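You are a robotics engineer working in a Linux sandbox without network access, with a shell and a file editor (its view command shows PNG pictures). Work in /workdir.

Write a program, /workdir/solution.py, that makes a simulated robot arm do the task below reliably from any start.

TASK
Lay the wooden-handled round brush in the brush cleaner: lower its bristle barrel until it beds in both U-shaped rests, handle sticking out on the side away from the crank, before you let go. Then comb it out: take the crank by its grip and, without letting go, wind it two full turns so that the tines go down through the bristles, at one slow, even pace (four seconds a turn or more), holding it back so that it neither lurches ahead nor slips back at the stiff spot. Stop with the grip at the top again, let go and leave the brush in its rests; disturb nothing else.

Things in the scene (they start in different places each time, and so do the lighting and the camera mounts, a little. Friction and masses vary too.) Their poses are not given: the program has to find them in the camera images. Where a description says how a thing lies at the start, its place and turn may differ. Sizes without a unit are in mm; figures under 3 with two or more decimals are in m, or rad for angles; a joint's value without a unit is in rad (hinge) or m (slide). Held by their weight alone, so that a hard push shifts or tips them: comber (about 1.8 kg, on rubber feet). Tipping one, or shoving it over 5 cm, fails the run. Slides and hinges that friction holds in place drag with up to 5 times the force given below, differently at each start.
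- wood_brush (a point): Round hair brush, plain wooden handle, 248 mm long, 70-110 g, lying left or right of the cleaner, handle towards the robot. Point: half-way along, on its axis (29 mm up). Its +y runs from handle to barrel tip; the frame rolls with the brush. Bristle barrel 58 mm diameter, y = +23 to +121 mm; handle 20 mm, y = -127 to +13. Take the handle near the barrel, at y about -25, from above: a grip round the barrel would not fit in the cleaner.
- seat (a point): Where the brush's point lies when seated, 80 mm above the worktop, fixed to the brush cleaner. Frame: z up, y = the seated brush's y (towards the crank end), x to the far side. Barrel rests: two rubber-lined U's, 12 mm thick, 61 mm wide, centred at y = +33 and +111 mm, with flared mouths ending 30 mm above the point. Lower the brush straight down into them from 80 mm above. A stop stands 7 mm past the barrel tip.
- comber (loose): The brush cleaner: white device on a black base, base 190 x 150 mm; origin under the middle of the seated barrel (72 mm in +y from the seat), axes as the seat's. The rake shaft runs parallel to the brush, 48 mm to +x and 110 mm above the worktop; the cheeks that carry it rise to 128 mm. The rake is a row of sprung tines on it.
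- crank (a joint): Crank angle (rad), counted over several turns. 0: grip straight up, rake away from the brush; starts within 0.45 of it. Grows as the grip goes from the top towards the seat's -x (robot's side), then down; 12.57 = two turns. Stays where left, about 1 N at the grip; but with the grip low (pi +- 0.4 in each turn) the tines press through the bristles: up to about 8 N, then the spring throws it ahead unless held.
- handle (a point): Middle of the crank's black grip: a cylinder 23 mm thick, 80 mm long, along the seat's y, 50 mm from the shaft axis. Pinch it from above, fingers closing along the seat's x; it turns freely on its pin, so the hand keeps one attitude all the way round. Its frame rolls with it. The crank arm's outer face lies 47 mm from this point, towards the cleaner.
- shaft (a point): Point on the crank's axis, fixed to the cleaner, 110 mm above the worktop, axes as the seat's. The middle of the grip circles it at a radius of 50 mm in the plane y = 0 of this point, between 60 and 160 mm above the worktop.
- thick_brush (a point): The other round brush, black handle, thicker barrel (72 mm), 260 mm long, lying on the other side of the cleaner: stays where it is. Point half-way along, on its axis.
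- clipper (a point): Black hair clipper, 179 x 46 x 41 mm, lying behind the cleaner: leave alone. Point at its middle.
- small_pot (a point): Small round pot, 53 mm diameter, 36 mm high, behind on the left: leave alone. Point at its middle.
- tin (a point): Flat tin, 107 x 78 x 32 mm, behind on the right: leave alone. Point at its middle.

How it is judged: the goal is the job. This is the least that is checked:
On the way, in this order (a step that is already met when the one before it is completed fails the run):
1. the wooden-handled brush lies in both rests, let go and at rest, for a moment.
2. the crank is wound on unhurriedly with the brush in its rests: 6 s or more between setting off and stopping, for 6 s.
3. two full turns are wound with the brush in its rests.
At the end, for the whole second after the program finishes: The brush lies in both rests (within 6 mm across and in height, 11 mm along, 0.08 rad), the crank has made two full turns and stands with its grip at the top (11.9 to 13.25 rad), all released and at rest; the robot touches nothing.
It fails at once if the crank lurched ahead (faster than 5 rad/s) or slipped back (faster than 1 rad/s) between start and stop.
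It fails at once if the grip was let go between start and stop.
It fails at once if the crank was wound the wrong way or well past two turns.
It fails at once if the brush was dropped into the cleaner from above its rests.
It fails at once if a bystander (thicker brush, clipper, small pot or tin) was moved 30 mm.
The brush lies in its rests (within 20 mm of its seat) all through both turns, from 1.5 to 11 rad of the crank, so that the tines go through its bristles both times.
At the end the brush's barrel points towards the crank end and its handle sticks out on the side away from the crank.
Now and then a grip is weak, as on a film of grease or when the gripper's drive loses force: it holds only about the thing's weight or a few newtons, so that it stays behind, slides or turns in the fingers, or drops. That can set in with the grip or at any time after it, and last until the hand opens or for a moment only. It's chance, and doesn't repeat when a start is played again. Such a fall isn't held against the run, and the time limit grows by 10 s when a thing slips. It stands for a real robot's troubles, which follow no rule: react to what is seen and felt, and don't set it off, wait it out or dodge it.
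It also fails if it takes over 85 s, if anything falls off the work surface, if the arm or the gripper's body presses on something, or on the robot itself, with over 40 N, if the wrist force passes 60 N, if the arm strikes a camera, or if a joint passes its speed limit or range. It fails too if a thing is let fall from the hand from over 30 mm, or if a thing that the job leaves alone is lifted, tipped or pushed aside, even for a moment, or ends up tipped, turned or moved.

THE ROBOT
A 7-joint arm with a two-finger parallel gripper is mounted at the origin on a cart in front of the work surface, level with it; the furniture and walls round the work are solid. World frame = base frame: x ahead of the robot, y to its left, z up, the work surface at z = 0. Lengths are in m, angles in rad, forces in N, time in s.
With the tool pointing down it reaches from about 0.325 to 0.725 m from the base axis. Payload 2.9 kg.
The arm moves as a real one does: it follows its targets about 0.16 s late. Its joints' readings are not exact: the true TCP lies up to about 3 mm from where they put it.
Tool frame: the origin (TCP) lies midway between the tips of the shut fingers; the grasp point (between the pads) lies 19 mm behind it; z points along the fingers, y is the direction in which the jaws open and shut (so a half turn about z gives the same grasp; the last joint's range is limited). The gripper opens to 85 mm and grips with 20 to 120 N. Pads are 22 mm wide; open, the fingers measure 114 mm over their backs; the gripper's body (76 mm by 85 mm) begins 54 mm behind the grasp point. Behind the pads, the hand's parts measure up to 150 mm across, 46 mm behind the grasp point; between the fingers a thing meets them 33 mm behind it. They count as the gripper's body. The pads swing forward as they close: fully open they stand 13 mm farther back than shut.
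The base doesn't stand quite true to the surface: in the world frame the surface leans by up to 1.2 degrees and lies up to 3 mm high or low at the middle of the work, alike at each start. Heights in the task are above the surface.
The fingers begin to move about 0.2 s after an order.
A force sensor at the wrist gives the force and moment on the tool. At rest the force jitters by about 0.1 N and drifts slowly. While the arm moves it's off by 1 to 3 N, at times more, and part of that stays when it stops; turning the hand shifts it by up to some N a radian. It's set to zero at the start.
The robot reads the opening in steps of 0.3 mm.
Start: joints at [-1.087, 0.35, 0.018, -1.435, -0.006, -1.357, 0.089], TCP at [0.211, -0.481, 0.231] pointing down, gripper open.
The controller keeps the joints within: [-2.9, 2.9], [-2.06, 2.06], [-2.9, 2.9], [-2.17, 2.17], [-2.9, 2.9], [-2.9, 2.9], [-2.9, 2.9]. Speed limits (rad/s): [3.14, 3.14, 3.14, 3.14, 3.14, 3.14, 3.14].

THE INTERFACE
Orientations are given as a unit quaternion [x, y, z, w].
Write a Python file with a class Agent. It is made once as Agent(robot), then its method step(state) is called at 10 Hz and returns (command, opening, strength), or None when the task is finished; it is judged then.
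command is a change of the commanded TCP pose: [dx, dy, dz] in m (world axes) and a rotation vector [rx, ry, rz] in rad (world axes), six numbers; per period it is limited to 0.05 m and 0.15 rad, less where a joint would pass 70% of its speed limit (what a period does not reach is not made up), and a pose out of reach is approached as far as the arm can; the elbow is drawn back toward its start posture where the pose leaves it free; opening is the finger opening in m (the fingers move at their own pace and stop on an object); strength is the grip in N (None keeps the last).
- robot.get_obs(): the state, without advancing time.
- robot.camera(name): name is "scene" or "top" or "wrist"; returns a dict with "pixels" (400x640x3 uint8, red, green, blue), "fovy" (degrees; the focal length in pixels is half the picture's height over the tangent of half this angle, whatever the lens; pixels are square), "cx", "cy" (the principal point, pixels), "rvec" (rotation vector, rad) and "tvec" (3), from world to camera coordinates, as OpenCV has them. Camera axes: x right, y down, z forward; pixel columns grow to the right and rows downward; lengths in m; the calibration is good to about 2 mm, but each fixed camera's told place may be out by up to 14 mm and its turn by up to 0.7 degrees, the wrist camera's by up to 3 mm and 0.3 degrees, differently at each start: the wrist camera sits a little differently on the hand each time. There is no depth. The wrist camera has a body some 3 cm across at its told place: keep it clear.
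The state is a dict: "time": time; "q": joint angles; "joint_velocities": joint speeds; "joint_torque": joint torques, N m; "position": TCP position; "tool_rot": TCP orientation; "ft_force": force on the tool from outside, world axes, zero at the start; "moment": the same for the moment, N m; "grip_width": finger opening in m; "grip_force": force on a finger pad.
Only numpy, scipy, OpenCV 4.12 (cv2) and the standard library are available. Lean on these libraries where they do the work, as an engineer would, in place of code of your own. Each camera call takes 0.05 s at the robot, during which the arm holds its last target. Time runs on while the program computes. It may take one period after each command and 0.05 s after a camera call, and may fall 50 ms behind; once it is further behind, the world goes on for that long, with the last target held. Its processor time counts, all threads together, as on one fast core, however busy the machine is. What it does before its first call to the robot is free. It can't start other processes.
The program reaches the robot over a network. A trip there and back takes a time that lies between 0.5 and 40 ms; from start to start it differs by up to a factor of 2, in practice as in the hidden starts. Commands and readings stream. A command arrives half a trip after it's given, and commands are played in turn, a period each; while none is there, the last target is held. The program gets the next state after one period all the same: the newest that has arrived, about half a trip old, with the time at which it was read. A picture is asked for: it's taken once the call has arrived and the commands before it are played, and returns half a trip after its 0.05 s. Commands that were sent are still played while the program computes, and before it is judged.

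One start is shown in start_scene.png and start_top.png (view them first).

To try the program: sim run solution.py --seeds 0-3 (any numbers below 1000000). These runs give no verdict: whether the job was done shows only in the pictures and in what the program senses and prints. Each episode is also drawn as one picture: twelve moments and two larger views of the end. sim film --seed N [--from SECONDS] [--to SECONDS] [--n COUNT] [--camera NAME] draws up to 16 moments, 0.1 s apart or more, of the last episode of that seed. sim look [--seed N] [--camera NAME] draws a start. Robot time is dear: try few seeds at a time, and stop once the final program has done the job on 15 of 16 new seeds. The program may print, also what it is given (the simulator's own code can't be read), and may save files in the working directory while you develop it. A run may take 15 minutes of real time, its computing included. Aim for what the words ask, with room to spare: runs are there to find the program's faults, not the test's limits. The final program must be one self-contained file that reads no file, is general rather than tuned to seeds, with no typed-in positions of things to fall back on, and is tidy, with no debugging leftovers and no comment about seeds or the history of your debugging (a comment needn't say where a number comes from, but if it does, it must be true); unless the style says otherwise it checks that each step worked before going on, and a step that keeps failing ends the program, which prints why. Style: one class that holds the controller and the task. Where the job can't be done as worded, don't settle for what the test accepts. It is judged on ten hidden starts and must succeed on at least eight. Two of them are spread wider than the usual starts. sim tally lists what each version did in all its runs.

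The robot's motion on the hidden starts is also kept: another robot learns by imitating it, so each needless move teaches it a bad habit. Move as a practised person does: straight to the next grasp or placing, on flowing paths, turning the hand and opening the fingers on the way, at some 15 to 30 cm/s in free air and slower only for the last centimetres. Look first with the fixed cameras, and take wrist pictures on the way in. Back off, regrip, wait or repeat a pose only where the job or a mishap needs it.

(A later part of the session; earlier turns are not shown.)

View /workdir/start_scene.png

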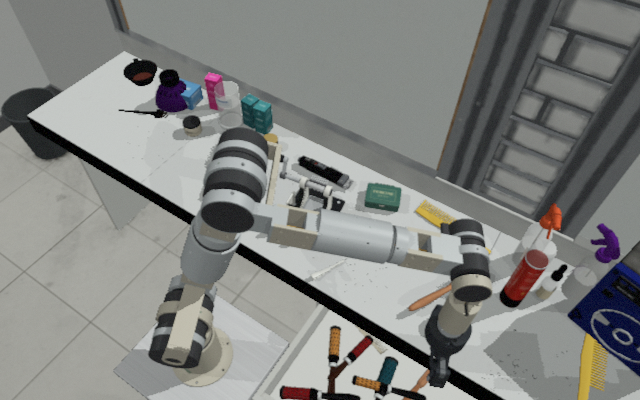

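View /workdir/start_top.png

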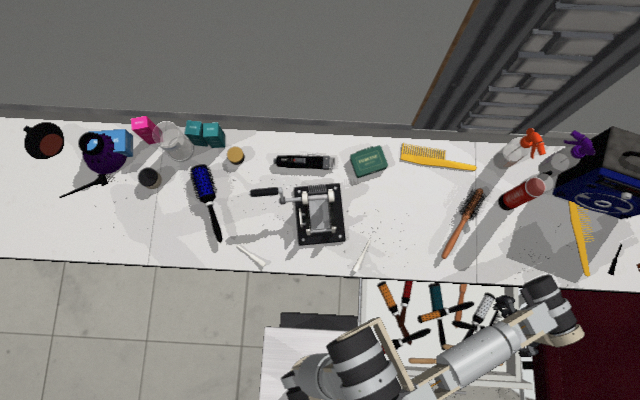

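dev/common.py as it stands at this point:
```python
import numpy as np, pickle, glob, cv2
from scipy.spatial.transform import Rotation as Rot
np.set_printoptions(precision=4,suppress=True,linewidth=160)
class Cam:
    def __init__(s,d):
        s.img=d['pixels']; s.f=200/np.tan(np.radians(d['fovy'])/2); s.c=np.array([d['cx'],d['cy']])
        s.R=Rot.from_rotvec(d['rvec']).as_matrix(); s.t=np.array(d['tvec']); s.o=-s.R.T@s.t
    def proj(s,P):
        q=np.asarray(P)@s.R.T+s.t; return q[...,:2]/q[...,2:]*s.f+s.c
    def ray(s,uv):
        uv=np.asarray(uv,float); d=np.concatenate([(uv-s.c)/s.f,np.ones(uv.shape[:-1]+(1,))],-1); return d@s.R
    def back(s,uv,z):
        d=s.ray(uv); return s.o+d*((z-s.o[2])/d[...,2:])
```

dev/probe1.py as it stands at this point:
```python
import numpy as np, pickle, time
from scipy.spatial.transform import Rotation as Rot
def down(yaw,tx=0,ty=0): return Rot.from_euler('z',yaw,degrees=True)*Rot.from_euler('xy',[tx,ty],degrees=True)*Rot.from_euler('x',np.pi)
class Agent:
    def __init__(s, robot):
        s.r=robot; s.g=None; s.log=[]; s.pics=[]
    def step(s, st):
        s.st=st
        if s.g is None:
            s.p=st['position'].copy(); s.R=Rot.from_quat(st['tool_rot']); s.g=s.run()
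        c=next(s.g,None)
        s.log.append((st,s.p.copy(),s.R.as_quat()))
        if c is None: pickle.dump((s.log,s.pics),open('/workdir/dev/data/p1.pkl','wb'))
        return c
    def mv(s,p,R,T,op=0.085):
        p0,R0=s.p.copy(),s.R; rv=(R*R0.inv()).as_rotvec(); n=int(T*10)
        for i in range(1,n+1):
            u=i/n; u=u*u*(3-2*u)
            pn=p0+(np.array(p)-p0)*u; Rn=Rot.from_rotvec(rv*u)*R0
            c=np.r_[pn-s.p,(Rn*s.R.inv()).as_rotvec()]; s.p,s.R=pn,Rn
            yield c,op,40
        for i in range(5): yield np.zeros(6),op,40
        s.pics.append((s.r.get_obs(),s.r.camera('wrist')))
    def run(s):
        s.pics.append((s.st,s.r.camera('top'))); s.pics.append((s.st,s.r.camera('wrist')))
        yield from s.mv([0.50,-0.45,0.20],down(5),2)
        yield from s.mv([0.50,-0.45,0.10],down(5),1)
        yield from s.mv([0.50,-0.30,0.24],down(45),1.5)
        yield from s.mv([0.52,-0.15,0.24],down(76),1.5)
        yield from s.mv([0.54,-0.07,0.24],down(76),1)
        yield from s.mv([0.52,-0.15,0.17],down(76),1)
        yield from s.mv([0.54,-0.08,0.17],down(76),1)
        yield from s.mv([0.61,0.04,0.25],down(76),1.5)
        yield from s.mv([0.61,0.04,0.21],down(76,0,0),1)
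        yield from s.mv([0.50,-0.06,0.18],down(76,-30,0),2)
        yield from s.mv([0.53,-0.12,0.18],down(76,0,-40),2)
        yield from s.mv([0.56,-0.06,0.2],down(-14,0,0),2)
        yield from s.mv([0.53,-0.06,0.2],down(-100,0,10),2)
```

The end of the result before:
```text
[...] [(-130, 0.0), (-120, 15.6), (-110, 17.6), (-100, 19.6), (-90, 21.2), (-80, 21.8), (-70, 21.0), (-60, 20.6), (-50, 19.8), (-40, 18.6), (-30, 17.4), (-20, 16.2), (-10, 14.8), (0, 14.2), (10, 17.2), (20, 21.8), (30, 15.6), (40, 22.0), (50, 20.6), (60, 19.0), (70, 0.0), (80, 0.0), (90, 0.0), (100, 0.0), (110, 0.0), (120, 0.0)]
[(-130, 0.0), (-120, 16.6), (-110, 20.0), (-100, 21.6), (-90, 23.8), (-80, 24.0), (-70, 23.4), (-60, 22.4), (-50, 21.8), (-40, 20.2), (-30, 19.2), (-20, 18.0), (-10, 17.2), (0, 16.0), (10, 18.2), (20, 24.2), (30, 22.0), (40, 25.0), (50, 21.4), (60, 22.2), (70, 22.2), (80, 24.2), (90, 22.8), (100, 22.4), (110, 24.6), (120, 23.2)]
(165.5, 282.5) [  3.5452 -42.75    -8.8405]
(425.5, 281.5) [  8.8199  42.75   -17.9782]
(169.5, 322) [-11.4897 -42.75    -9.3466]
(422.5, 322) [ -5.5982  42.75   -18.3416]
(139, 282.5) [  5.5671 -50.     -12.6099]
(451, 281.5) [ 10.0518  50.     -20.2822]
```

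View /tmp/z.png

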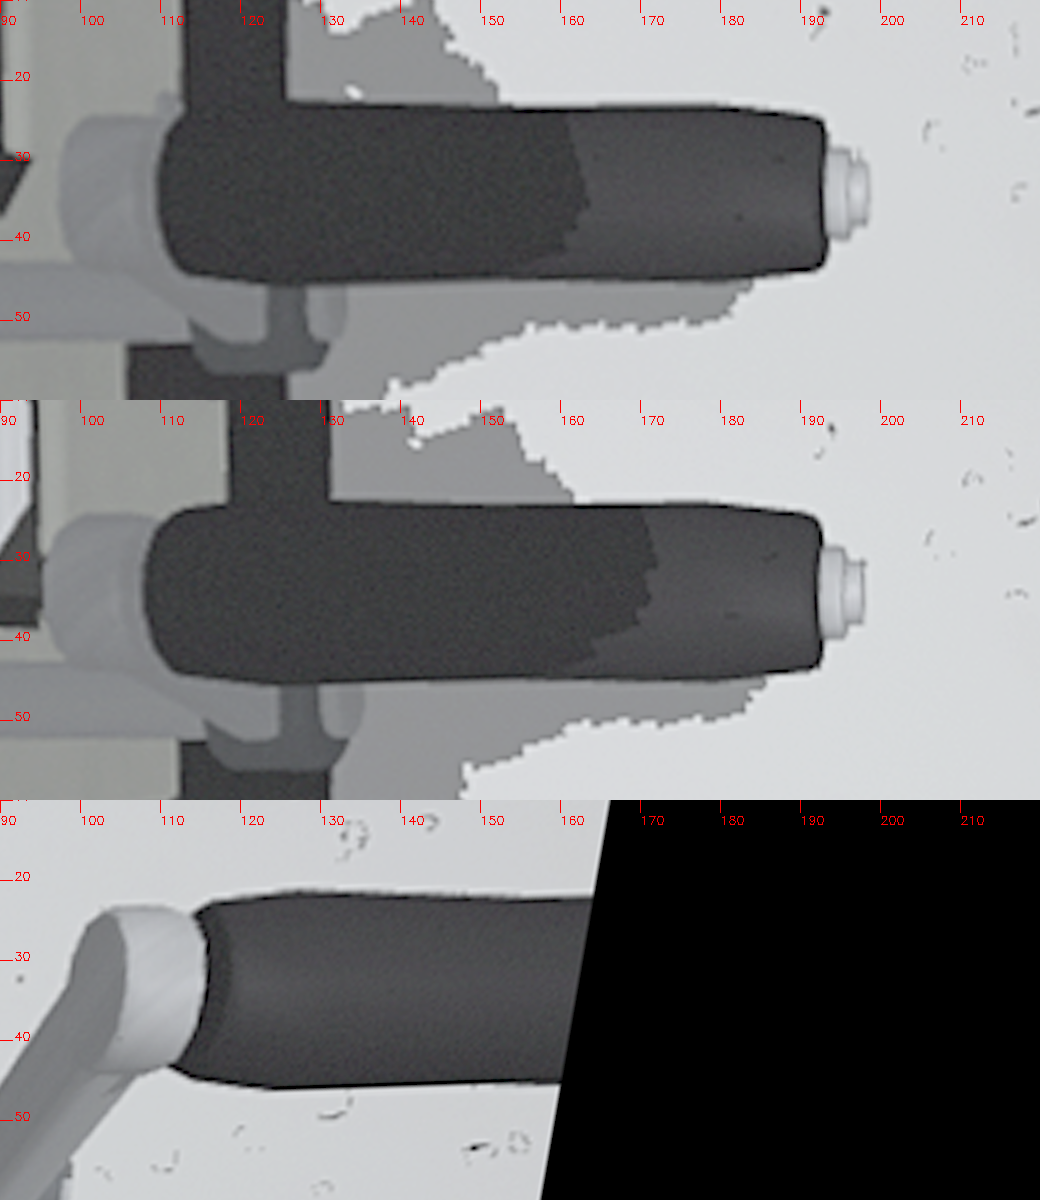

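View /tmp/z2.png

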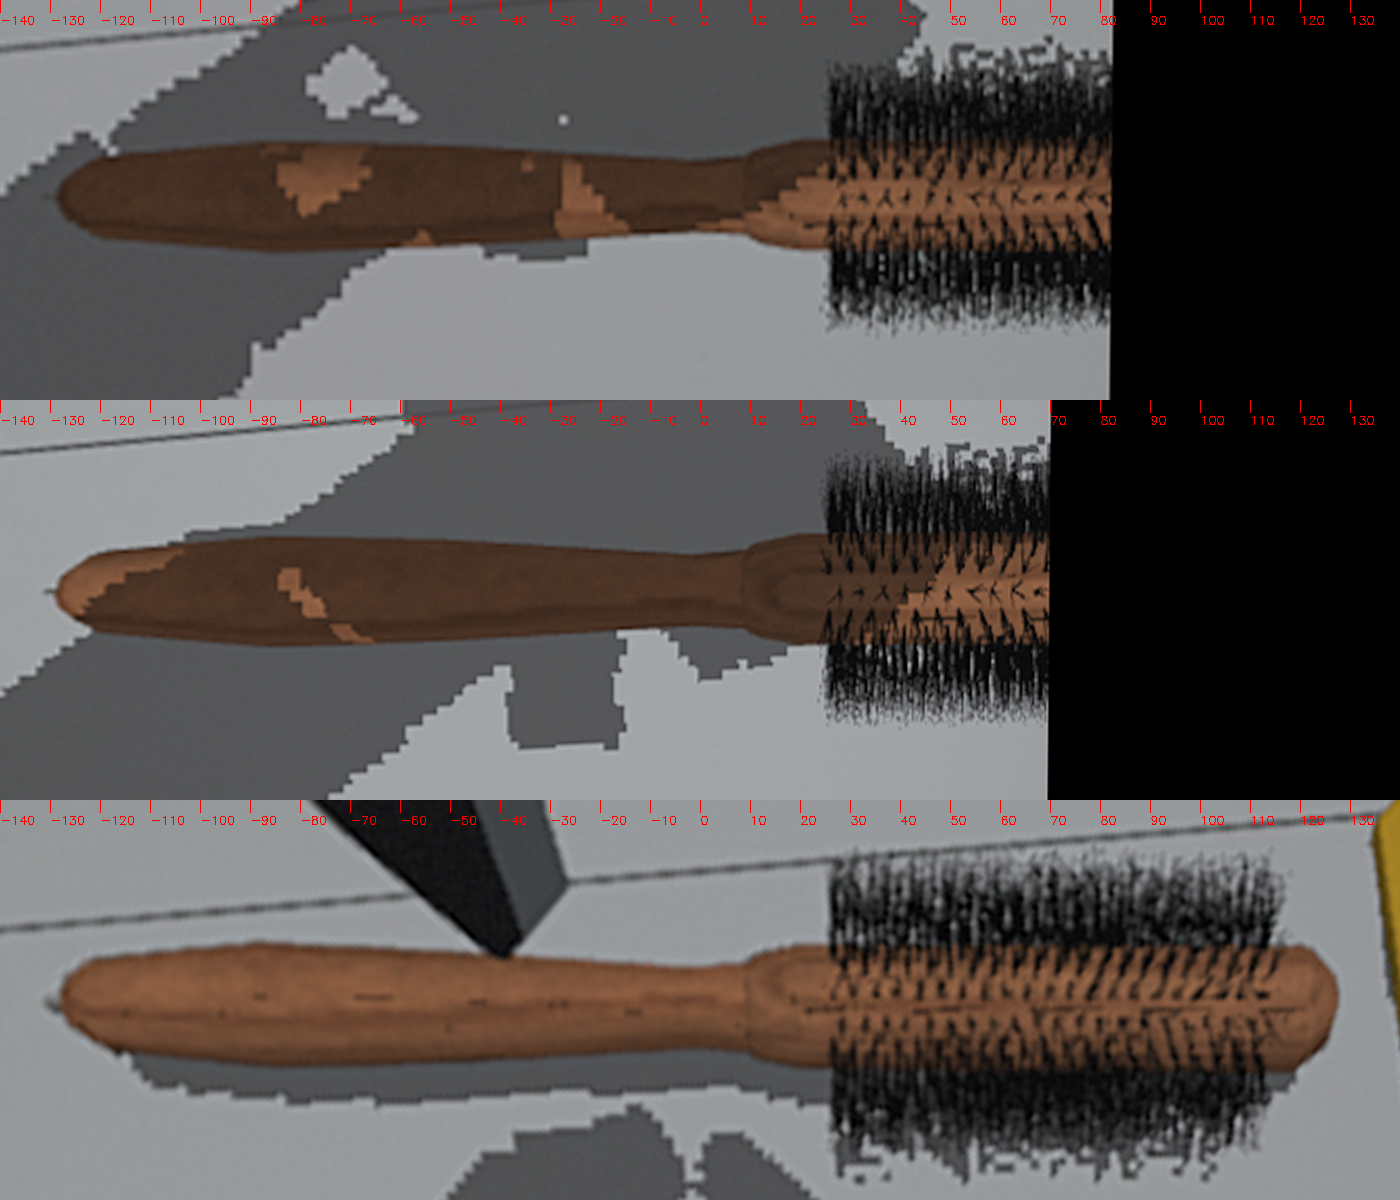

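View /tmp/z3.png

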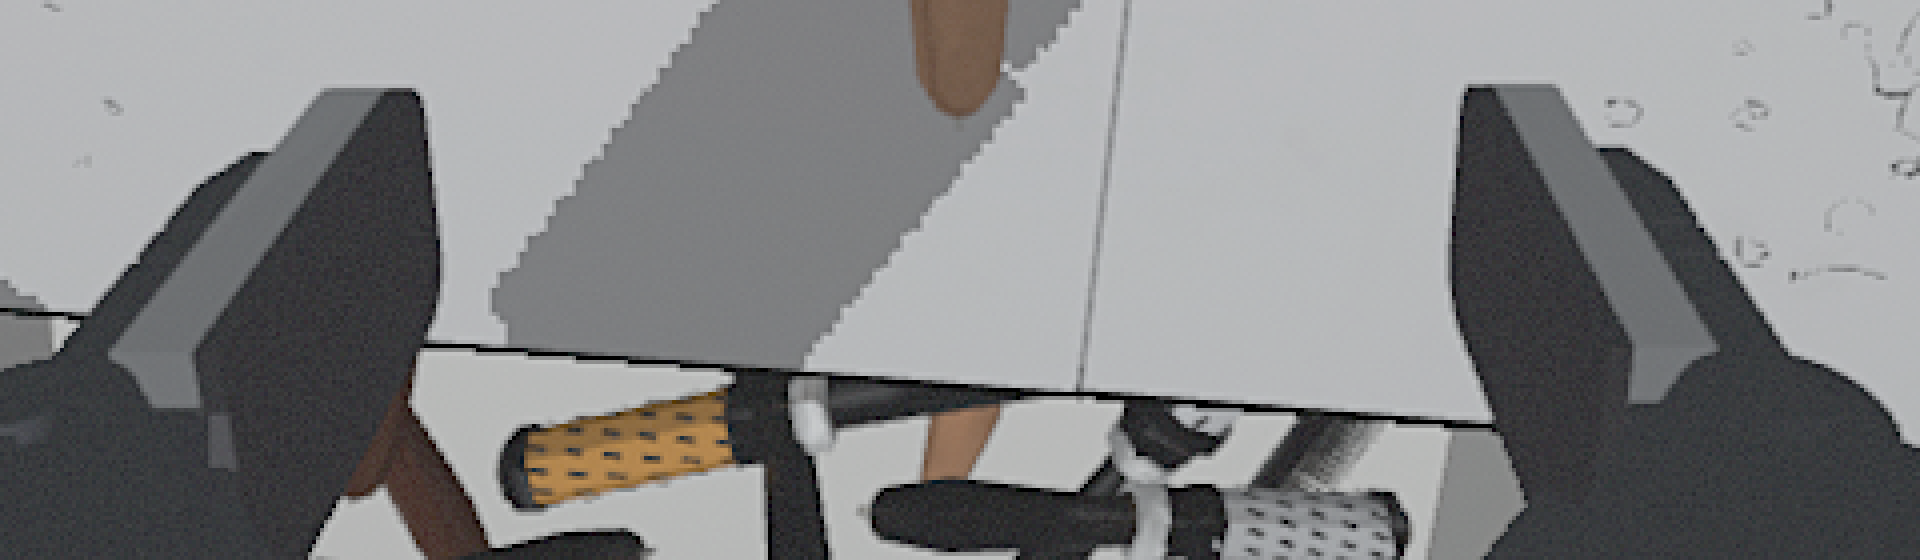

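```bash
cd /workdir; cat > solution.py <<'E'
"""Lay the wooden brush in the brush cleaner, then wind the cleaner's crank two turns.

The top camera gives rough poses; edge models fitted to wrist pictures refine them on the way in.
Frames are 4x4 matrices. A hand pose is [x, y, z, yaw, pitch, roll]; zero angles point it down.
"""
from collections import deque
from types import SimpleNamespace

import cv2
import numpy as np
from scipy.optimize import least_squares
from scipy.spatial.transform import Rotation

PERIOD = 0.1
ARM_LAG = 0.16
SMOOTHING = 4                       # periods over which the path is averaged
FAST, NEAR, CREEP = 0.27, 0.10, 0.02    # m/s
TURN_RATE = 1.1                     # rad/s of the hand
TRIES = 4

# The worktop in the robot's frame, measured with the wrist camera.
TOP_NORMAL = np.array([0.012, 0.004, 1.0])
TOP_HEIGHT = 0.004                  # above the base's origin

# Hand
DOWN = np.diag([1.0, -1.0, -1.0])
WIDE, READY = 0.085, 0.055          # openings
STRENGTH = 80
PINCH_DEPTH = 0.017                 # from the TCP back to the axis of what is held

# Brush, in its own frame. The wood's radius along y is measured in wrist pictures.
BARREL_RADIUS = 0.029
GRASP_Y = -0.025
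WOOD_Y = np.array([-127, -124, -118, -108, -88, -78, -58, -38, -18, 1, 10, 15, 21, 118, 128]) / 1e3
WOOD_R = np.array([0, 5, 7.7, 8.8, 10.6, 10.8, 10.1, 9.3, 8.1, 7.1, 7.6, 9.8, 10.9, 11, 0]) / 1e3

# Cleaner, in the comber's frame
SEAT = np.array([0.0, -0.072, 0.080])
SHAFT = np.array([0.048, 0.155, 0.110])
BASE_CENTRE = np.array([0.0155, 0.0])
BASE_HALF = np.array([0.095, 0.075])
CRANK_RADIUS = 0.050
GRIP_RADIUS = 0.0112
WIND_RATE = 2 * np.pi / 5.0         # rad/s


def frame(position=(0, 0, 0), rotation=np.eye(3)):
    out = np.eye(4)
    out[:3, :3], out[:3, 3] = rotation, position
    return out


def apply(pose, points):
    return np.asarray(points) @ pose[:3, :3].T + pose[:3, 3]


def nudged(pose, change):
    """The frame shifted by change[:3] and turned by change[3:], both in its own axes."""
    return pose @ frame(change[:3], cv2.Rodrigues(np.array(change[3:], float))[0])


def unit(vectors):
    return vectors / np.linalg.norm(vectors, axis=-1, keepdims=True)


class Agent:
    def __init__(self, robot):
        self.robot = robot
        self.task = self.run()
        self.state = None
        self.opening = WIDE
        self.mount_error = np.zeros(3)  # of the wrist camera, in its own axes
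        self.brush = None               # frames in the world
        self.cleaner = None
        self.in_hand = None             # the brush's frame in the tool's, while it is held
        self.crank = 0.0

    def step(self, state):
        self.state = state
        try:
            return next(self.task, None)
        except RuntimeError as reason:
            print(f"Giving up at {state['time']:.1f} s: {reason}")
            return None

    # ------------------------------------------------------------------ the task

    def run(self):
        self.start_control()
        self.survey()
        yield from self.pick_brush()
        yield from self.place_brush()
        yield from self.take_crank()
        yield from self.wind()
        yield from self.leave()

    def survey(self):
        top = self.picture("top")
        self.cleaner = self.find_cleaner(top)
        self.brush = self.find_brush(top)
        self.calibrate_mount(self.picture("wrist"))

    def pick_brush(self):
        rough = self.brush[:3, 3].copy()

        def above(height):
            hand = frame([0, GRASP_Y, height - PINCH_DEPTH], [[0, 1, 0], [1, 0, 0], [0, 0, -1]])
            return lambda: self.hand_pose(self.brush @ hand)

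        yield from self.move(above(0.19), FAST)
        self.opening = READY
        for height in (0.11, 0.03):
            self.see_brush(self.picture("wrist"))
            yield from self.move(above(height), FAST * 0.8)
        self.see_brush(self.picture("wrist"))
        yield from self.move(above(0), NEAR)
        yield from self.settle(above(0))
        yield from self.pinch(0.020)
        self.cleaner[:2, 3] += (self.brush[:3, 3] - rough)[:2]
        self.in_hand = np.linalg.inv(self.tool()) @ self.brush
        self.see_held(self.picture("wrist"))

    def place_brush(self):
        def above(height):
            return lambda: self.hand_pose(
                self.cleaner @ frame(SEAT + [0, -0.001, height]) @ np.linalg.inv(self.in_hand))

        over_crank = apply(np.linalg.inv(self.cleaner), self.tool()[:3, 3])[1] > 0
        height = 0.155 if over_crank else 0.115
        lifted = self.lead.copy()
        lifted[2] = above(height)()[2] - 0.02
        yield from self.move(lambda: lifted, FAST)
        self.see_held(self.picture("wrist"))
        yield from self.move(above(height), FAST)
        for height in (0.085, 0.06, 0.04):
            view = self.picture("wrist")
            self.see_held(view)
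            self.see_cleaner(view)
            yield from self.move(above(height), NEAR * 1.5)
        view = self.picture("wrist")
        self.see_held(view)
        self.see_cleaner(view)
        free = self.state["ft_force"]
        yield from self.move(above(0.008), NEAR * 0.7)
        for _ in self.move(above(-0.012), CREEP):
            if (self.state["ft_force"] - free)[2] > 3:
                break
            yield _
        self.halt()
        yield from self.pause(2)
        self.brush = self.tool() @ self.in_hand
        yield from self.release()
        self.in_hand = None

    def over_grip(self, angle, height=0.0):
        grip = SHAFT + CRANK_RADIUS * np.array([-np.sin(angle), 0, np.cos(angle)])
        hand = frame(grip + [0, 0.005, height - PINCH_DEPTH], [[0, 1, 0], [1, 0, 0], [0, 0, -1]])
        return self.hand_pose(self.cleaner @ hand)

    def take_crank(self):
        lifted = self.lead.copy()
        lifted[2] = self.over_grip(0, 0.05)[2]
        yield from self.move(lambda: lifted, FAST)
        yield from self.move(lambda: self.over_grip(self.crank, 0.085), FAST)
        view = self.picture("wrist")
        self.see_cleaner(view)
        self.see_brush(view)
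        for height in (0.065, 0.045):
            yield from self.move(lambda: self.over_grip(self.crank, height), NEAR)
            view = self.picture("wrist")
            self.see_cleaner(view)
            self.see_crank(view)
        yield from self.move(lambda: self.over_grip(self.crank), NEAR)
        yield from self.settle(lambda: self.over_grip(self.crank))
        yield from self.pinch(0.023)

    def wind(self):
        free = self.state["ft_force"]
        axes = self.cleaner[:3, :3]
        steps = int((4 * np.pi - self.crank) / (WIND_RATE * PERIOD))
        for angle in np.r_[np.linspace(self.crank, 4 * np.pi, steps + 1)[1:], [4 * np.pi] * 5]:
            self.lead = self.over_grip(angle)
            now = angle - WIND_RATE * 0.4
            radial = axes @ [-np.sin(now), 0, np.cos(now)]
            force = self.state["ft_force"] - free
            self.trim[:3] += 0.0001 * (radial * (force @ radial) + axes[:, 1] * (force @ axes[:, 1]))
            yield self.command(trimming=False)
        self.crank = 0.0

    def leave(self):
        yield from self.release()
        yield from self.move(lambda: self.over_grip(0, 0.08), FAST * 0.7)
        yield from self.pause(SMOOTHING + 1)
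        view = self.picture("wrist")
        self.see_cleaner(view)
        self.see_crank(view)

    # ------------------------------------------------------------------ the controller

    def tool(self):
        return frame(self.state["position"], Rotation.from_quat(self.state["tool_rot"]).as_matrix())

    @staticmethod
    def hand_pose(tool):
        """Pose vector of a tool frame, its yaw within half a turn of the arm's heading."""
        angles = Rotation.from_matrix(tool[:3, :3] @ DOWN).as_euler("ZYX")
        heading = np.arctan2(tool[1, 3], tool[0, 3])
        angles[0] = heading + (angles[0] - heading + np.pi) % (2 * np.pi) - np.pi
        return np.r_[tool[:3, 3], angles]

    def start_control(self):
        self.lead = self.hand_pose(self.tool())     # runs ahead along straight lines
        self.recent = deque([self.lead] * SMOOTHING, SMOOTHING)     # their mean rounds the corners
        self.trim = np.zeros(6)                     # makes up for the arm's tracking error
        self.sent = self.lead
        self.history = deque(maxlen=12)             # (time, path pose due then)

    def command(self, trimming=True):
        """Advance the path by one period and give the order that follows it."""
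        now, before = self.state["time"], np.mean(self.recent, axis=0)
        if self.history:
            self.history.append((max(now - PERIOD, self.history[-1][0]), self.history[-1][1]))
        self.history.append((now, before))
        self.recent.append(self.lead)
        path = np.mean(self.recent, axis=0)
        if trimming:
            times, poses = zip(*self.history)
            due = np.array([np.interp(now - ARM_LAG, times, part) for part in np.transpose(poses)])
            speed = np.linalg.norm((poses[-1] - poses[max(len(poses) - 7, 0)])[:3]) / (3 * PERIOD)
            error = np.clip(due - self.hand_pose(self.tool()), -0.01, 0.01)
            self.trim += 0.25 / (1 + (speed / 0.1) ** 2) * error
        target = path + self.trim
        turn = Rotation.from_euler("ZYX", target[3:]) * Rotation.from_euler("ZYX", self.sent[3:]).inv()
        change, self.sent = np.r_[target[:3] - self.sent[:3], turn.as_rotvec()], target
        return change, self.opening, STRENGTH

    def move(self, goal, speed):
        """Lead the path to goal(), which may shift on the way. The next move flows on from it."""
        while True:
            gap = goal() - self.lead
            periods = max(np.linalg.norm(gap[:3]) / speed, np.linalg.norm(gap[3:]) / TURN_RATE) / PERIOD
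            periods = max(round(periods), 1)
            self.lead = self.lead + gap / periods
            yield self.command()
            if periods == 1:
                return

    def pause(self, periods):
        for _ in range(periods):
            yield self.command(trimming=False)

    def settle(self, goal):
        """Wait until the hand has arrived at goal()."""
        for _ in range(SMOOTHING + 8):
            self.lead = goal()
            if np.linalg.norm(self.lead[:3] - self.state["position"]) < 0.002:
                return
            yield self.command()

    def halt(self):
        """Stop at the height where the hand is now."""
        self.lead = np.mean(self.recent, axis=0)
        self.lead[2] = self.state["position"][2]
        self.recent.extend([self.lead] * SMOOTHING)

    def pinch(self, thickness):
        self.opening = 0.0
        widths = []
        for _ in range(20):
            yield self.command(trimming=False)
            widths.append(self.state["grip_width"])
            if len(widths) > 3 and abs(widths[-1] - widths[-2]) < 0.0005:
                break
        return abs(widths[-1] - thickness) < 0.005

    def release(self):
        self.opening = READY
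        for _ in range(15):
            yield self.command(trimming=False)
            if self.state["grip_width"] > 0.028:
                return
        raise RuntimeError("the fingers do not open")

    # ------------------------------------------------------------------ pictures

    def picture(self, name):
        shot = self.robot.camera(name)
        to_camera = frame(shot["tvec"], Rotation.from_rotvec(shot["rvec"]).as_matrix())
        if name == "wrist":
            to_camera[:3, 3] += self.mount_error
        rgb = shot["pixels"].astype(np.float32)
        return SimpleNamespace(
            rgb=rgb, grey=cv2.cvtColor(rgb, cv2.COLOR_RGB2GRAY), warmth=rgb[..., 0] - rgb[..., 2],
            to_camera=to_camera, eye=np.linalg.inv(to_camera)[:3, 3],
            focal=len(rgb) / 2 / np.tan(np.radians(shot["fovy"]) / 2),
            centre=np.array([shot["cx"], shot["cy"]]), clear=np.ones(rgb.shape[:2], np.float32))

    @staticmethod
    def project(view, points):
        seen = apply(view.to_camera, points)
        return view.centre + view.focal * seen[..., :2] / np.maximum(seen[..., 2:], 0.01)

    @staticmethod
    def sample(image, pixels):
        return cv2.remap(image, np.atleast_3d(pixels).astype(np.float32), None, cv2.INTER_LINEAR)

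    @staticmethod
    def on_worktop(x, y, yaw, height=0.0):
        """Frame parallel to the worktop at that height above it."""
        up = unit(TOP_NORMAL)
        side = unit(np.cross(up, [np.cos(yaw), np.sin(yaw), 0]))
        z = TOP_HEIGHT + height - TOP_NORMAL[0] * x - TOP_NORMAL[1] * y
        return frame([x, y, z], np.c_[np.cross(side, up), side, up])

    def plan_view(self, view, image, height, cell):
        """The image laid flat over the work area (rows along x), and its cells' world points."""
        x, y = np.meshgrid(np.arange(0.2, 0.86, cell), np.arange(-0.75, 0.75, cell), indexing="ij")
        points = np.dstack([x, y, TOP_HEIGHT + height - TOP_NORMAL[0] * x - TOP_NORMAL[1] * y])
        return self.sample(image, self.project(view, points)), points

    def best_match(self, plan, points, template, yaws):
        """(score, x, y, yaw) of the best match of template(x, y) in a plan view."""
        cell = points[1, 0, 0] - points[0, 0, 0]
        x, y = np.mgrid[-28:29, -28:29] * cell
        best = []
        for yaw in yaws:
            c, s = np.cos(yaw), np.sin(yaw)
            score = cv2.filter2D(plan, -1, template(c * x + s * y, c * y - s * x).astype(np.float32))
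            at = np.unravel_index(score.argmax(), score.shape)
            best.append((score[at], *points[at][:2], yaw))
        return max(best)

    def find_cleaner(self, view):
        """Look for the base: a dark frame, light inside and around."""
        def template(x, y):
            beyond = np.maximum(abs(x - BASE_CENTRE[0]) - BASE_HALF[0], abs(y) - BASE_HALF[1])
            rim, around = (beyond < 0) & (beyond > -0.02), (beyond > 0) & (beyond < 0.02)
            inside = (abs(x - BASE_CENTRE[0]) < 0.045) & (abs(y) < 0.04)
            return rim / rim.sum() - 0.7 * around / around.sum() - 0.3 * inside / inside.sum()

        plan, points = self.plan_view(view, view.rgb.max(axis=2), 0.012, 0.005)
        dark = np.clip(2 - plan / (0.25 * np.percentile(plan, 80)), 0, 1).astype(np.float32)
        score, *place = self.best_match(dark, points, template, np.radians(np.arange(-48, 49, 6)))
        self.note("cleaner match", score, place)
        if score < 0.3:
            raise RuntimeError("the cleaner is not to be seen")
        return self.fit(view, view.grey, self.base_edges, self.on_worktop(*place),
                        [0.01, 0.01, 1e-4, 1e-4, 1e-4, 0.1], (3, 2))[0]

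    def find_brush(self, view):
        """Look for a long streak of wood colour with dark bristles beside one end."""
        r, g, b = cv2.split(view.rgb)
        wood = (r > 1.22 * g) & (r < 1.8 * g) & (g > 1.12 * b) & (g < 1.8 * b) & (r > 25)
        plan, points = self.plan_view(view, wood.astype(np.float32), BARREL_RADIUS, 0.002)
        light = self.plan_view(view, view.grey, BARREL_RADIUS, 0.002)[0]
        joined = cv2.dilate((plan > 0.4).astype(np.uint8), np.ones((9, 9), np.uint8))
        count, labels, stats, _ = cv2.connectedComponentsWithStats(joined)
        found = []
        for label in np.flatnonzero(stats[:, cv2.CC_STAT_AREA] > 600)[1:]:
            blob = points[(labels == label) & (plan > 0.4)][:, :2]
            line = cv2.fitLine(blob.astype(np.float32), cv2.DIST_HUBER, 0, 0.001, 0.001).ravel()
            axis, middle = line[:2].astype(float), line[2:].astype(float)
            along, across = (blob - middle) @ axis, (blob - middle) @ [axis[1], -axis[0]]
            low, high = along[abs(across) < 0.012].min(), along[abs(across) < 0.012].max()
            middle += axis * (low + high) / 2
            ends = [self.on_worktop(*middle, np.arctan2(-s * axis[0], s * axis[1]), BARREL_RADIUS)
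                    for s in (1, -1)]
            flanks = [[(x, y, 0) for y in np.linspace(0.035, 0.11, 16)] for x in (-0.018, 0.018)]
            shade = [self.sample(view.grey, self.project(view, apply(end, flanks))).mean() for end in ends]
            self.note("brush blob", middle, high - low, across.std(), shade)
            if 0.2 < high - low < 0.3 and across.std() < 0.012 and middle[0] > 0.3:
                found.append((min(shade) / max(shade), label, ends[np.argmin(shade)]))
        if not found:
            raise RuntimeError("the wooden brush is not to be seen")
        return min(found)[2]

    # ------------------------------------------------------------------ edge models
    # Each gives, for an eye at that place in the thing's frame, points on visible edges, their
    # normals, and the sign of the picture's step along the normal (0 for either).

    @staticmethod
    def edges(*parts):
        points = np.vstack([part[0] for part in parts])
        normals = np.vstack([np.broadcast_to(part[1], part[0].shape) for part in parts])
        return points, normals, np.concatenate([np.full(len(part[0]), part[2]) for part in parts])

    @staticmethod
    def outline(eye, x, z, ys, radii, sign):
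        """Both flanks of a round body whose axis runs along y through (x, z)."""
        radii = np.broadcast_to(radii, ys.shape)[:, None]
        to_eye = np.array([eye[0] - x, 0, eye[2] - z])
        facing = np.clip(radii / np.linalg.norm(to_eye), 0, 1)
        axis = np.c_[np.full(len(ys), x), ys, np.full(len(ys), z)]
        normals = [facing * unit(to_eye) + np.sqrt(1 - facing ** 2) * np.cross(unit(to_eye), [0, side, 0])
                   for side in (1, -1)]
        return [(axis + radii * normal, normal, sign) for normal in normals]

    def base_edges(self, eye):
        parts = []
        for normal in np.array([[1, 0], [-1, 0], [0, 1], [0, -1]]):
            run = np.outer(np.linspace(-0.9, 0.9, 26), abs(normal[::-1]))
            side = BASE_CENTRE + (normal + run) * BASE_HALF
            z = 0.0074 if (eye[:2] - side[0]) @ normal > 0 else 0.0113
            parts.append((np.c_[side, np.full(len(side), z)], np.r_[normal, 0], 1))
        return self.edges(*parts)

    def cleaner_edges(self, eye):
        turn = np.arange(8) * np.pi / 4
        ring = np.c_[np.cos(turn), np.sin(turn), np.zeros(8)]
        screws = [([BASE_CENTRE[0] + x, y, 0.0167] + 0.0049 * ring, ring, -1)
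                  for x in (-0.0783, 0.0783) for y in (-0.0581, 0.0581)]
        low = self.edges(self.base_edges(eye), *screws)
        seen = np.ones(len(low[0]), bool)
        for cheek in (-0.039, 0.039):
            sight = eye - low[0]
            share = (cheek - low[0][:, 1]) / sight[:, 1]
            x, _, z = (low[0] + share[:, None] * sight).T
            seen &= ~((share > 0) & (x > -0.052) & (x < 0.072) & (z < 0.13))
        x, _, z = SHAFT
        parts = [tuple(part[seen] for part in low)]
        parts += self.outline(eye, x, z, np.linspace(0.055, 0.092, 8), 0.006, 0)
        parts += self.outline(eye, x, z, np.linspace(-0.025, 0.025, 8), 0.0072, 0)
        arc = np.linspace(-0.8, 0.8, 6)
        for cheek in (-0.039, 0.039):
            parts += self.outline(eye, x, z, cheek + np.linspace(-0.004, 0.004, 3), 0.0169, 0)
            for side in (-1, 1):
                y = cheek + side * 0.0075
                if side * (eye[1] - y) < 0:
                    rim = np.c_[x + 0.0169 * np.sin(arc), np.full(6, y), z + 0.0169 * np.cos(arc)]
                    parts.append((rim, [0, side, 0], 0))
        return self.edges(*parts)

    def brush_edges(self, eye):
        ys = np.r_[np.arange(-124, -115, 2), np.arange(-112, 5, 4), np.arange(7, 25, 1.5),
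                   np.arange(30, 118, 8), 121, 123] / 1e3
        radii = np.interp(ys, WOOD_Y, WOOD_R)
        slope = np.interp(ys, WOOD_Y, np.gradient(WOOD_R, WOOD_Y))
        flanks = [(points, unit(normals - np.outer(slope, [0, 1, 0])), sign)
                  for points, normals, sign in self.outline(eye, 0, 0, ys, radii, -1)]
        ends = [(np.array([[x, y, 0] for x in (-0.002, 0, 0.002)]), [0, np.sign(y), 0], -1)
                for y in WOOD_Y[[0, -1]]]
        return self.edges(*flanks, *ends)

    def grip_edges(self, eye):
        return self.edges(*self.outline(eye, 0, 0, np.linspace(-0.032, 0.028, 24), GRIP_RADIUS, 1))

    def finger_edges(self, _):
        parts = []
        for side in (-1, 1):
            inner = side * self.state["grip_width"] / 2
            parts.append((np.array([[x, inner, -0.0133] for x in np.linspace(-0.006, 0.006, 10)]),
                          [0, -side, 0], 1))
            parts.append((np.array([[0.0074, inner + side * y, -0.0133]
                                    for y in np.linspace(0.001, 0.006, 8)]), [1, 0, 0], 1))
        return self.edges(*parts)

    # ------------------------------------------------------------------ fitting

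    def in_picture(self, view, pose, points, normals):
        """Pixels of edge points, and the unit directions across their edges."""
        pixels = self.project(view, apply(pose, points))
        eye = apply(np.linalg.inv(pose), view.eye)
        ...
E
```

```bash
cd /workdir; python3 - <<'E'
s=open('solution.py').read()
s=s[:s.index('    def in_picture')]+'''    def edge_strength(self, view, image, model, pose, reach):
        """The model's points, and the picture's steps across them up to reach pixels off."""
        points, normals, signs = model(apply(np.linalg.inv(pose), view.eye))
        pixels = self.project(view, apply(pose, points))
        across = unit(self.project(view, apply(pose, points + 1e-4 * normals)) - pixels)
        offsets = np.arange(-reach - 2, reach + 2.1, 0.5)
        line = pixels[:, None] + offsets[:, None] * across[:, None]
        profile = self.sample(image, line)
        steps = profile[:, 4:] - profile[:, :-4]
        if image is view.grey:
            steps /= profile[:, 4:] + profile[:, :-4] + 20      # alike in light and in shadow
        else:
            steps /= 50
        steps = np.where(signs[:, None] == 0, abs(steps), steps * signs[:, None])
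        clear = self.sample(view.clear, line) > 0.99
        steps *= clear[:, 4:] & clear[:, :-4]
        return SimpleNamespace(points=points, pixels=pixels, across=across, offsets=offsets[2:-2],
                               steps=steps, profile=profile, shown=clear[:, len(offsets) // 2])

    def search(self, view, image, model, pose, shifts):
        """The shift of the pose, of those given, that puts most of the model on edges."""
        reach = 45
        edge = self.edge_strength(view, image, model, pose, reach)
        moved = self.project(view, apply(pose, edge.points + shifts[:, None]))
        offsets = ((moved - edge.pixels) * edge.across).sum(axis=2)
        columns = np.clip(np.rint(2 * (offsets + reach + 1)).astype(int), 0, len(edge.offsets) - 1)
        steps = cv2.dilate(np.clip(edge.steps, 0, 0.5), np.ones((1, 7), np.uint8))
        return shifts[steps[np.arange(len(steps)), columns].sum(axis=1).argmax()]

    def fit(self, view, image, model, guess, spread, reaches):
        """Pose that lays the model on the picture's edges, and how many of its points agree.

        spread is the guess's uncertainty along and about its own axes.
        """
        spread, change = np.array(spread), np.zeros(6)
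        for reach in reaches:
            edge = self.edge_strength(view, image, model, nudged(guess, change * spread), reach)
            rows, peak = np.arange(len(edge.steps)), edge.steps[:, 2:-2].argmax(axis=1) + 2
            around = peak[:, None] + np.arange(-2, 3)
            weights = abs(edge.profile[rows[:, None], around + 3] - edge.profile[rows[:, None], around + 1])
            offsets = (weights * edge.offsets[around]).sum(axis=1) / (weights.sum(axis=1) + 1e-6)
            good = edge.steps[rows, peak] > 0.13
            if good.sum() < 8:
                return guess, 0, edge.shown.sum()
            points, across = edge.points[good], edge.across[good]
            wanted = (edge.pixels[good] * across).sum(axis=1) + offsets[good]

            def misses(values):
                pixels = self.project(view, apply(nudged(guess, values * spread), points))
                return (pixels * across).sum(axis=1) - wanted

            for _ in range(2):
                trust = 1 / np.hypot(1, misses(change) / (0.3 * reach))
                change = least_squares(lambda values: np.r_[trust * misses(values), values], change,
                                       method="lm", ftol=1e-3, xtol=1e-3).x
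        return nudged(guess, change * spread), (abs(misses(change)) < 1).sum(), edge.shown.sum()

    def hide(self, view, pose, corners):
        """Leave out of the picture what a convex body with these corners may cover."""
        hull = cv2.convexHull(self.project(view, apply(pose, corners)).astype(np.int32))
        cv2.fillConvexPoly(view.clear, hull, 0)

    def calibrate_mount(self, view):
        """Find from the open fingertips how far the wrist camera sits from its told place."""
        told = self.tool()
        seen, agree, shown = self.fit(view, view.grey, self.finger_edges, told,
                                      [0.003] * 3 + [1e-5] * 3, (12, 6, 3, 2))
        if agree > shown / 2:
            self.mount_error = view.to_camera[:3, :3] @ (seen - told)[:3, 3]
        self.note("mount", self.mount_error * 1000, agree, shown)

    def wrist_picture(self):
        """A wrist picture with the fingers masked out."""
        view = self.picture("wrist")
        view.tool = np.linalg.inv(view.to_camera) @ self.camera_on_hand
        half = self.state["grip_width"] / 2 - 0.002
        for side in (-1, 1):
            self.hide(view, view.tool, [(x, side * y, z) for x in (-0.013, 0.013)
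                                        for y, z in ((half, 0), (half + 0.012, 0), (half, -0.07), (0.08, -0.07))])
        return view

    def see_brush(self, view):
        shifts = np.mgrid[-0.04:0.041:0.002, -0.04:0.041:0.004, 0:1].reshape(3, -1).T
        guess = self.brush @ frame(self.search(view, view.warmth, self.brush_edges, self.brush, shifts))
        pose, agree, shown = self.fit(view, view.warmth, self.brush_edges, guess,
                                      [0.01, 0.01, 0.002, 0.01, 1e-5, 0.1], (10, 5, 3, 2))
        self.note("brush", pose, agree, shown, view=view, model=self.brush_edges)
        if agree > max(30, shown / 2):
            self.brush = pose

    def see_held(self, view):
        pose, agree, shown = self.fit(view, view.warmth, self.brush_edges, view.tool @ self.in_hand,
                                      [0.003, 0.01, 0.005, 0.1, 1e-5, 0.03], (10, 5, 3, 2))
        self.note("held", pose, agree, shown, np.linalg.inv(view.tool) @ pose, view=view, model=self.brush_edges)
        if agree > max(20, shown / 2):
            self.in_hand = np.linalg.inv(view.tool) @ pose

    def see_cleaner(self, view):
        brush = self.brush if self.in_hand is None else view.tool @ self.in_hand
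        ring = [(np.cos(a), np.sin(a)) for a in np.arange(12) * np.pi / 6]
        for radius, ends in ((0.014, (-0.127, 0.03)), (BARREL_RADIUS + 0.002, (0.024, 0.125))):
            self.hide(view, brush, [(radius * c, y, radius * s) for c, s in ring for y in ends])
        shifts = np.mgrid[-0.02:0.021:0.002, -0.02:0.021:0.002, 0:1].reshape(3, -1).T
        guess = self.cleaner @ frame(self.search(view, view.grey, self.cleaner_edges, self.cleaner, shifts))
        pose, agree, shown = self.fit(view, view.grey, self.cleaner_edges, guess,
                                      [0.01, 0.01, 0.005, 0.004, 0.004, 0.05], (8, 4, 2, 2))
        self.note("cleaner", pose, agree, shown, view=view, model=self.cleaner_edges)
        if agree > max(30, 0.4 * shown):
            self.cleaner = pose

    def see_crank(self, view):
        angles = np.linspace(-0.6, 0.6, 61)
        shifts = CRANK_RADIUS * np.c_[-np.sin(angles), 0 * angles, np.cos(angles) - 1]
        top = self.cleaner @ frame(SHAFT + [0, 0, CRANK_RADIUS])
        view.clear[:] = 1
        guess = top @ frame(self.search(view, view.grey, self.grip_edges, top, shifts))
        pose, agree, shown = self.fit(view, view.grey, self.grip_edges, guess,
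                                      [0.005, 1e-5, 0.001, 1e-5, 1e-5, 0.005], (5, 2))
        x = apply(np.linalg.inv(top), pose[:3, 3])[0]
        self.note("crank", pose, agree, shown, np.arcsin(-x / CRANK_RADIUS), view=view, model=self.grip_edges)
        if agree > 15:
            self.crank = np.arcsin(-x / CRANK_RADIUS)

    def note(self, *a, **k):
        pass
'''
s=s.replace('self.picture("wrist"))\n            yield','self.wrist_picture())\n            yield')
head,tail=s.split('    def pick_brush',1); mid,tail2=tail.split('    # ------------------------------------------------------------------ the controller')
s=head+'    def pick_brush'+mid.replace('self.picture("wrist")','self.wrist_picture()')+'    # ------------------------------------------------------------------ the controller'+tail2
s=s.replace('''        self.note("mount"''','''        self.camera_on_hand = frame(self.mount_error) @ view.to_camera @ told
        self.note("mount"''')
s=s.replace("reach = 45\n","reach = 70\n")
open('solution.py','w').write(s)
E
cat > dev/harness_tail.py <<'E'

import pickle as _pk, time as _tm
np.set_printoptions(precision=4, suppress=True, linewidth=200)
class _Robot:
    def __init__(s, r, a): s.r, s.a = r, a
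    def get_obs(s): return s.r.get_obs()
    def camera(s, n):
        d = s.r.camera(n); s.a._shots.append((s.a.state['time'], n, d, s.a.state)); return d
_Base = Agent
class Agent(_Base):
    def __init__(s, robot):
        s._log, s._shots, s._notes = [], [], []
        super().__init__(_Robot(robot, s))
    def note(s, tag, *a, view=None, model=None):
        px = None
        if view is not None:
            P = model(apply(np.linalg.inv(a[0]), view.eye))[0]; px = s.project(view, apply(a[0], P))
        s._notes.append((s.state['time'], tag, a, len(s._shots) - 1, px))
    def step(s, st):
        t = _tm.process_time()
        try: c = super().step(st)
        except Exception:
            import traceback; traceback.print_exc(); c = None
        s._log.append(dict(st=st, lead=s.lead.copy(), sent=s.sent.copy(), trim=s.trim.copy(), op=s.opening, cpu=_tm.process_time() - t))
        if c is None:
            _pk.dump((s._log, s._shots, s._notes), open('/workdir/dev/data/run_%d.pkl' % _tm.time_ns(), 'wb'))
        return c
E
cat > dev/offline.py <<'E'
import sys; sys.path.insert(0,'/workdir')
from common import *
import solution as S, time
log,pics=pickle.load(open('data/p1.pkl','rb'))
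class R:
    def camera(s,n): return s.q.pop(0)
r=R(); a=S.Agent(r)
def note(tag,*x,**k): print(tag,*[ (np.r_[v[:3,3],Rot.from_matrix(v[:3,:3]).as_euler('ZYX')] if getattr(v,'shape',0)==(4,4) else v) for v in x])
a.note=note
a.state=pics[0][0]; r.q=[pics[0][1],pics[1][1]]; t=time.process_time(); a.survey(); print(time.process_time()-t); note('top',a.cleaner,a.brush)
for i in (1,2,3,4,5,6,7,8,9):
    a.state=pics[i+1][0]; r.q=[pics[i+1][1]]; t=time.process_time(); v=a.wrist_picture()
    (a.see_brush if i<4 else a.see_cleaner)(v)
    if i>7: a.see_crank(v)
    print(time.process_time()-t)
E
cd dev; python3 offline.py
```

```text
cleaner match 0.64039 [np.float64(0.5350000000000004), np.float64(-0.0799999999999994), np.float64(-0.3141592653589793)]
brush blob [ 0.2582 -0.4269] 0.11598994684219371 0.004733721670285441 [np.float32(182.28595), np.float32(170.10681)]
brush blob [ 0.2201 -0.3356] 0.06189158397912985 0.0080487535494275 [np.float32(95.528534), np.float32(149.87747)]
brush blob [ 0.2658 -0.1977] 0.07515390849113471 0.01004044860836163 [np.float32(179.79193), np.float32(131.22314)]
brush blob [ 0.5349 -0.4475] 0.2589240272045137 0.00674123910825072 [np.float32(21.626266), np.float32(186.22351)]
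brush blob [0.6874 0.2577] 0.05283492863178258 0.012174866939056938 [np.float32(164.29813), np.float32(194.85541)]
brush blob [ 0.777  -0.6836] 0.09790217721462258 0.02480915373240806 [np.float32(54.293633), np.float32(175.38623)]
mount [1.4073 1.143  0.6647] 33 36
0.15453851799999996
top [ 0.5351 -0.0827 -0.0021 -0.2787  0.0104 -0.0071] [ 0.5349 -0.4475  0.0284 -1.4954 -0.0031 -0.0123]
brush [ 0.528  -0.4431  0.0311 -1.4891 -0.003  -0.0164] 105 111
0.032005043000000066
brush [ 0.5285 -0.4443  0.0338 -1.4906 -0.003  -0.0094] 101 109
0.0255174789999999
brush [ 0.5287 -0.4405  0.035  -1.4875 -0.003  -0.0072] 99 103
0.02486419899999981
cleaner [ 0.5288 -0.0805 -0.0028 -0.2791  0.0127 -0.0058] 108 115
0.02562365099999986
cleaner [ 0.5278 -0.0804 -0.0032 -0.2787  0.0143 -0.0086] 140 164
0.0314633649999998
cleaner [ 0.5292 -0.0813 -0.0025 -0.2822  0.014  -0.0067] 79 96
0.0252688860000001
cleaner [ 0.5282 -0.0811 -0.0029 -0.2796  0.0139 -0.0089] 126 149
0.024974755999999987
cleaner [ 0.526  -0.0805 -0.0036 -0.2783  0.013  -0.0086] 108 146
crank [ 0.6038  0.0599  0.1523 -0.2783  0.013  -0.0086] 46 48 0.2795430713494235
0.029421436000000023
cleaner [ 0.5261 -0.0809 -0.0037 -0.2789  0.0133 -0.0112] 90 125
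crank [ 0.6041  0.0598  0.1519 -0.2775  0.0133 -0.0112] 44 48 0.28200579326535846
0.034359590999999856
```

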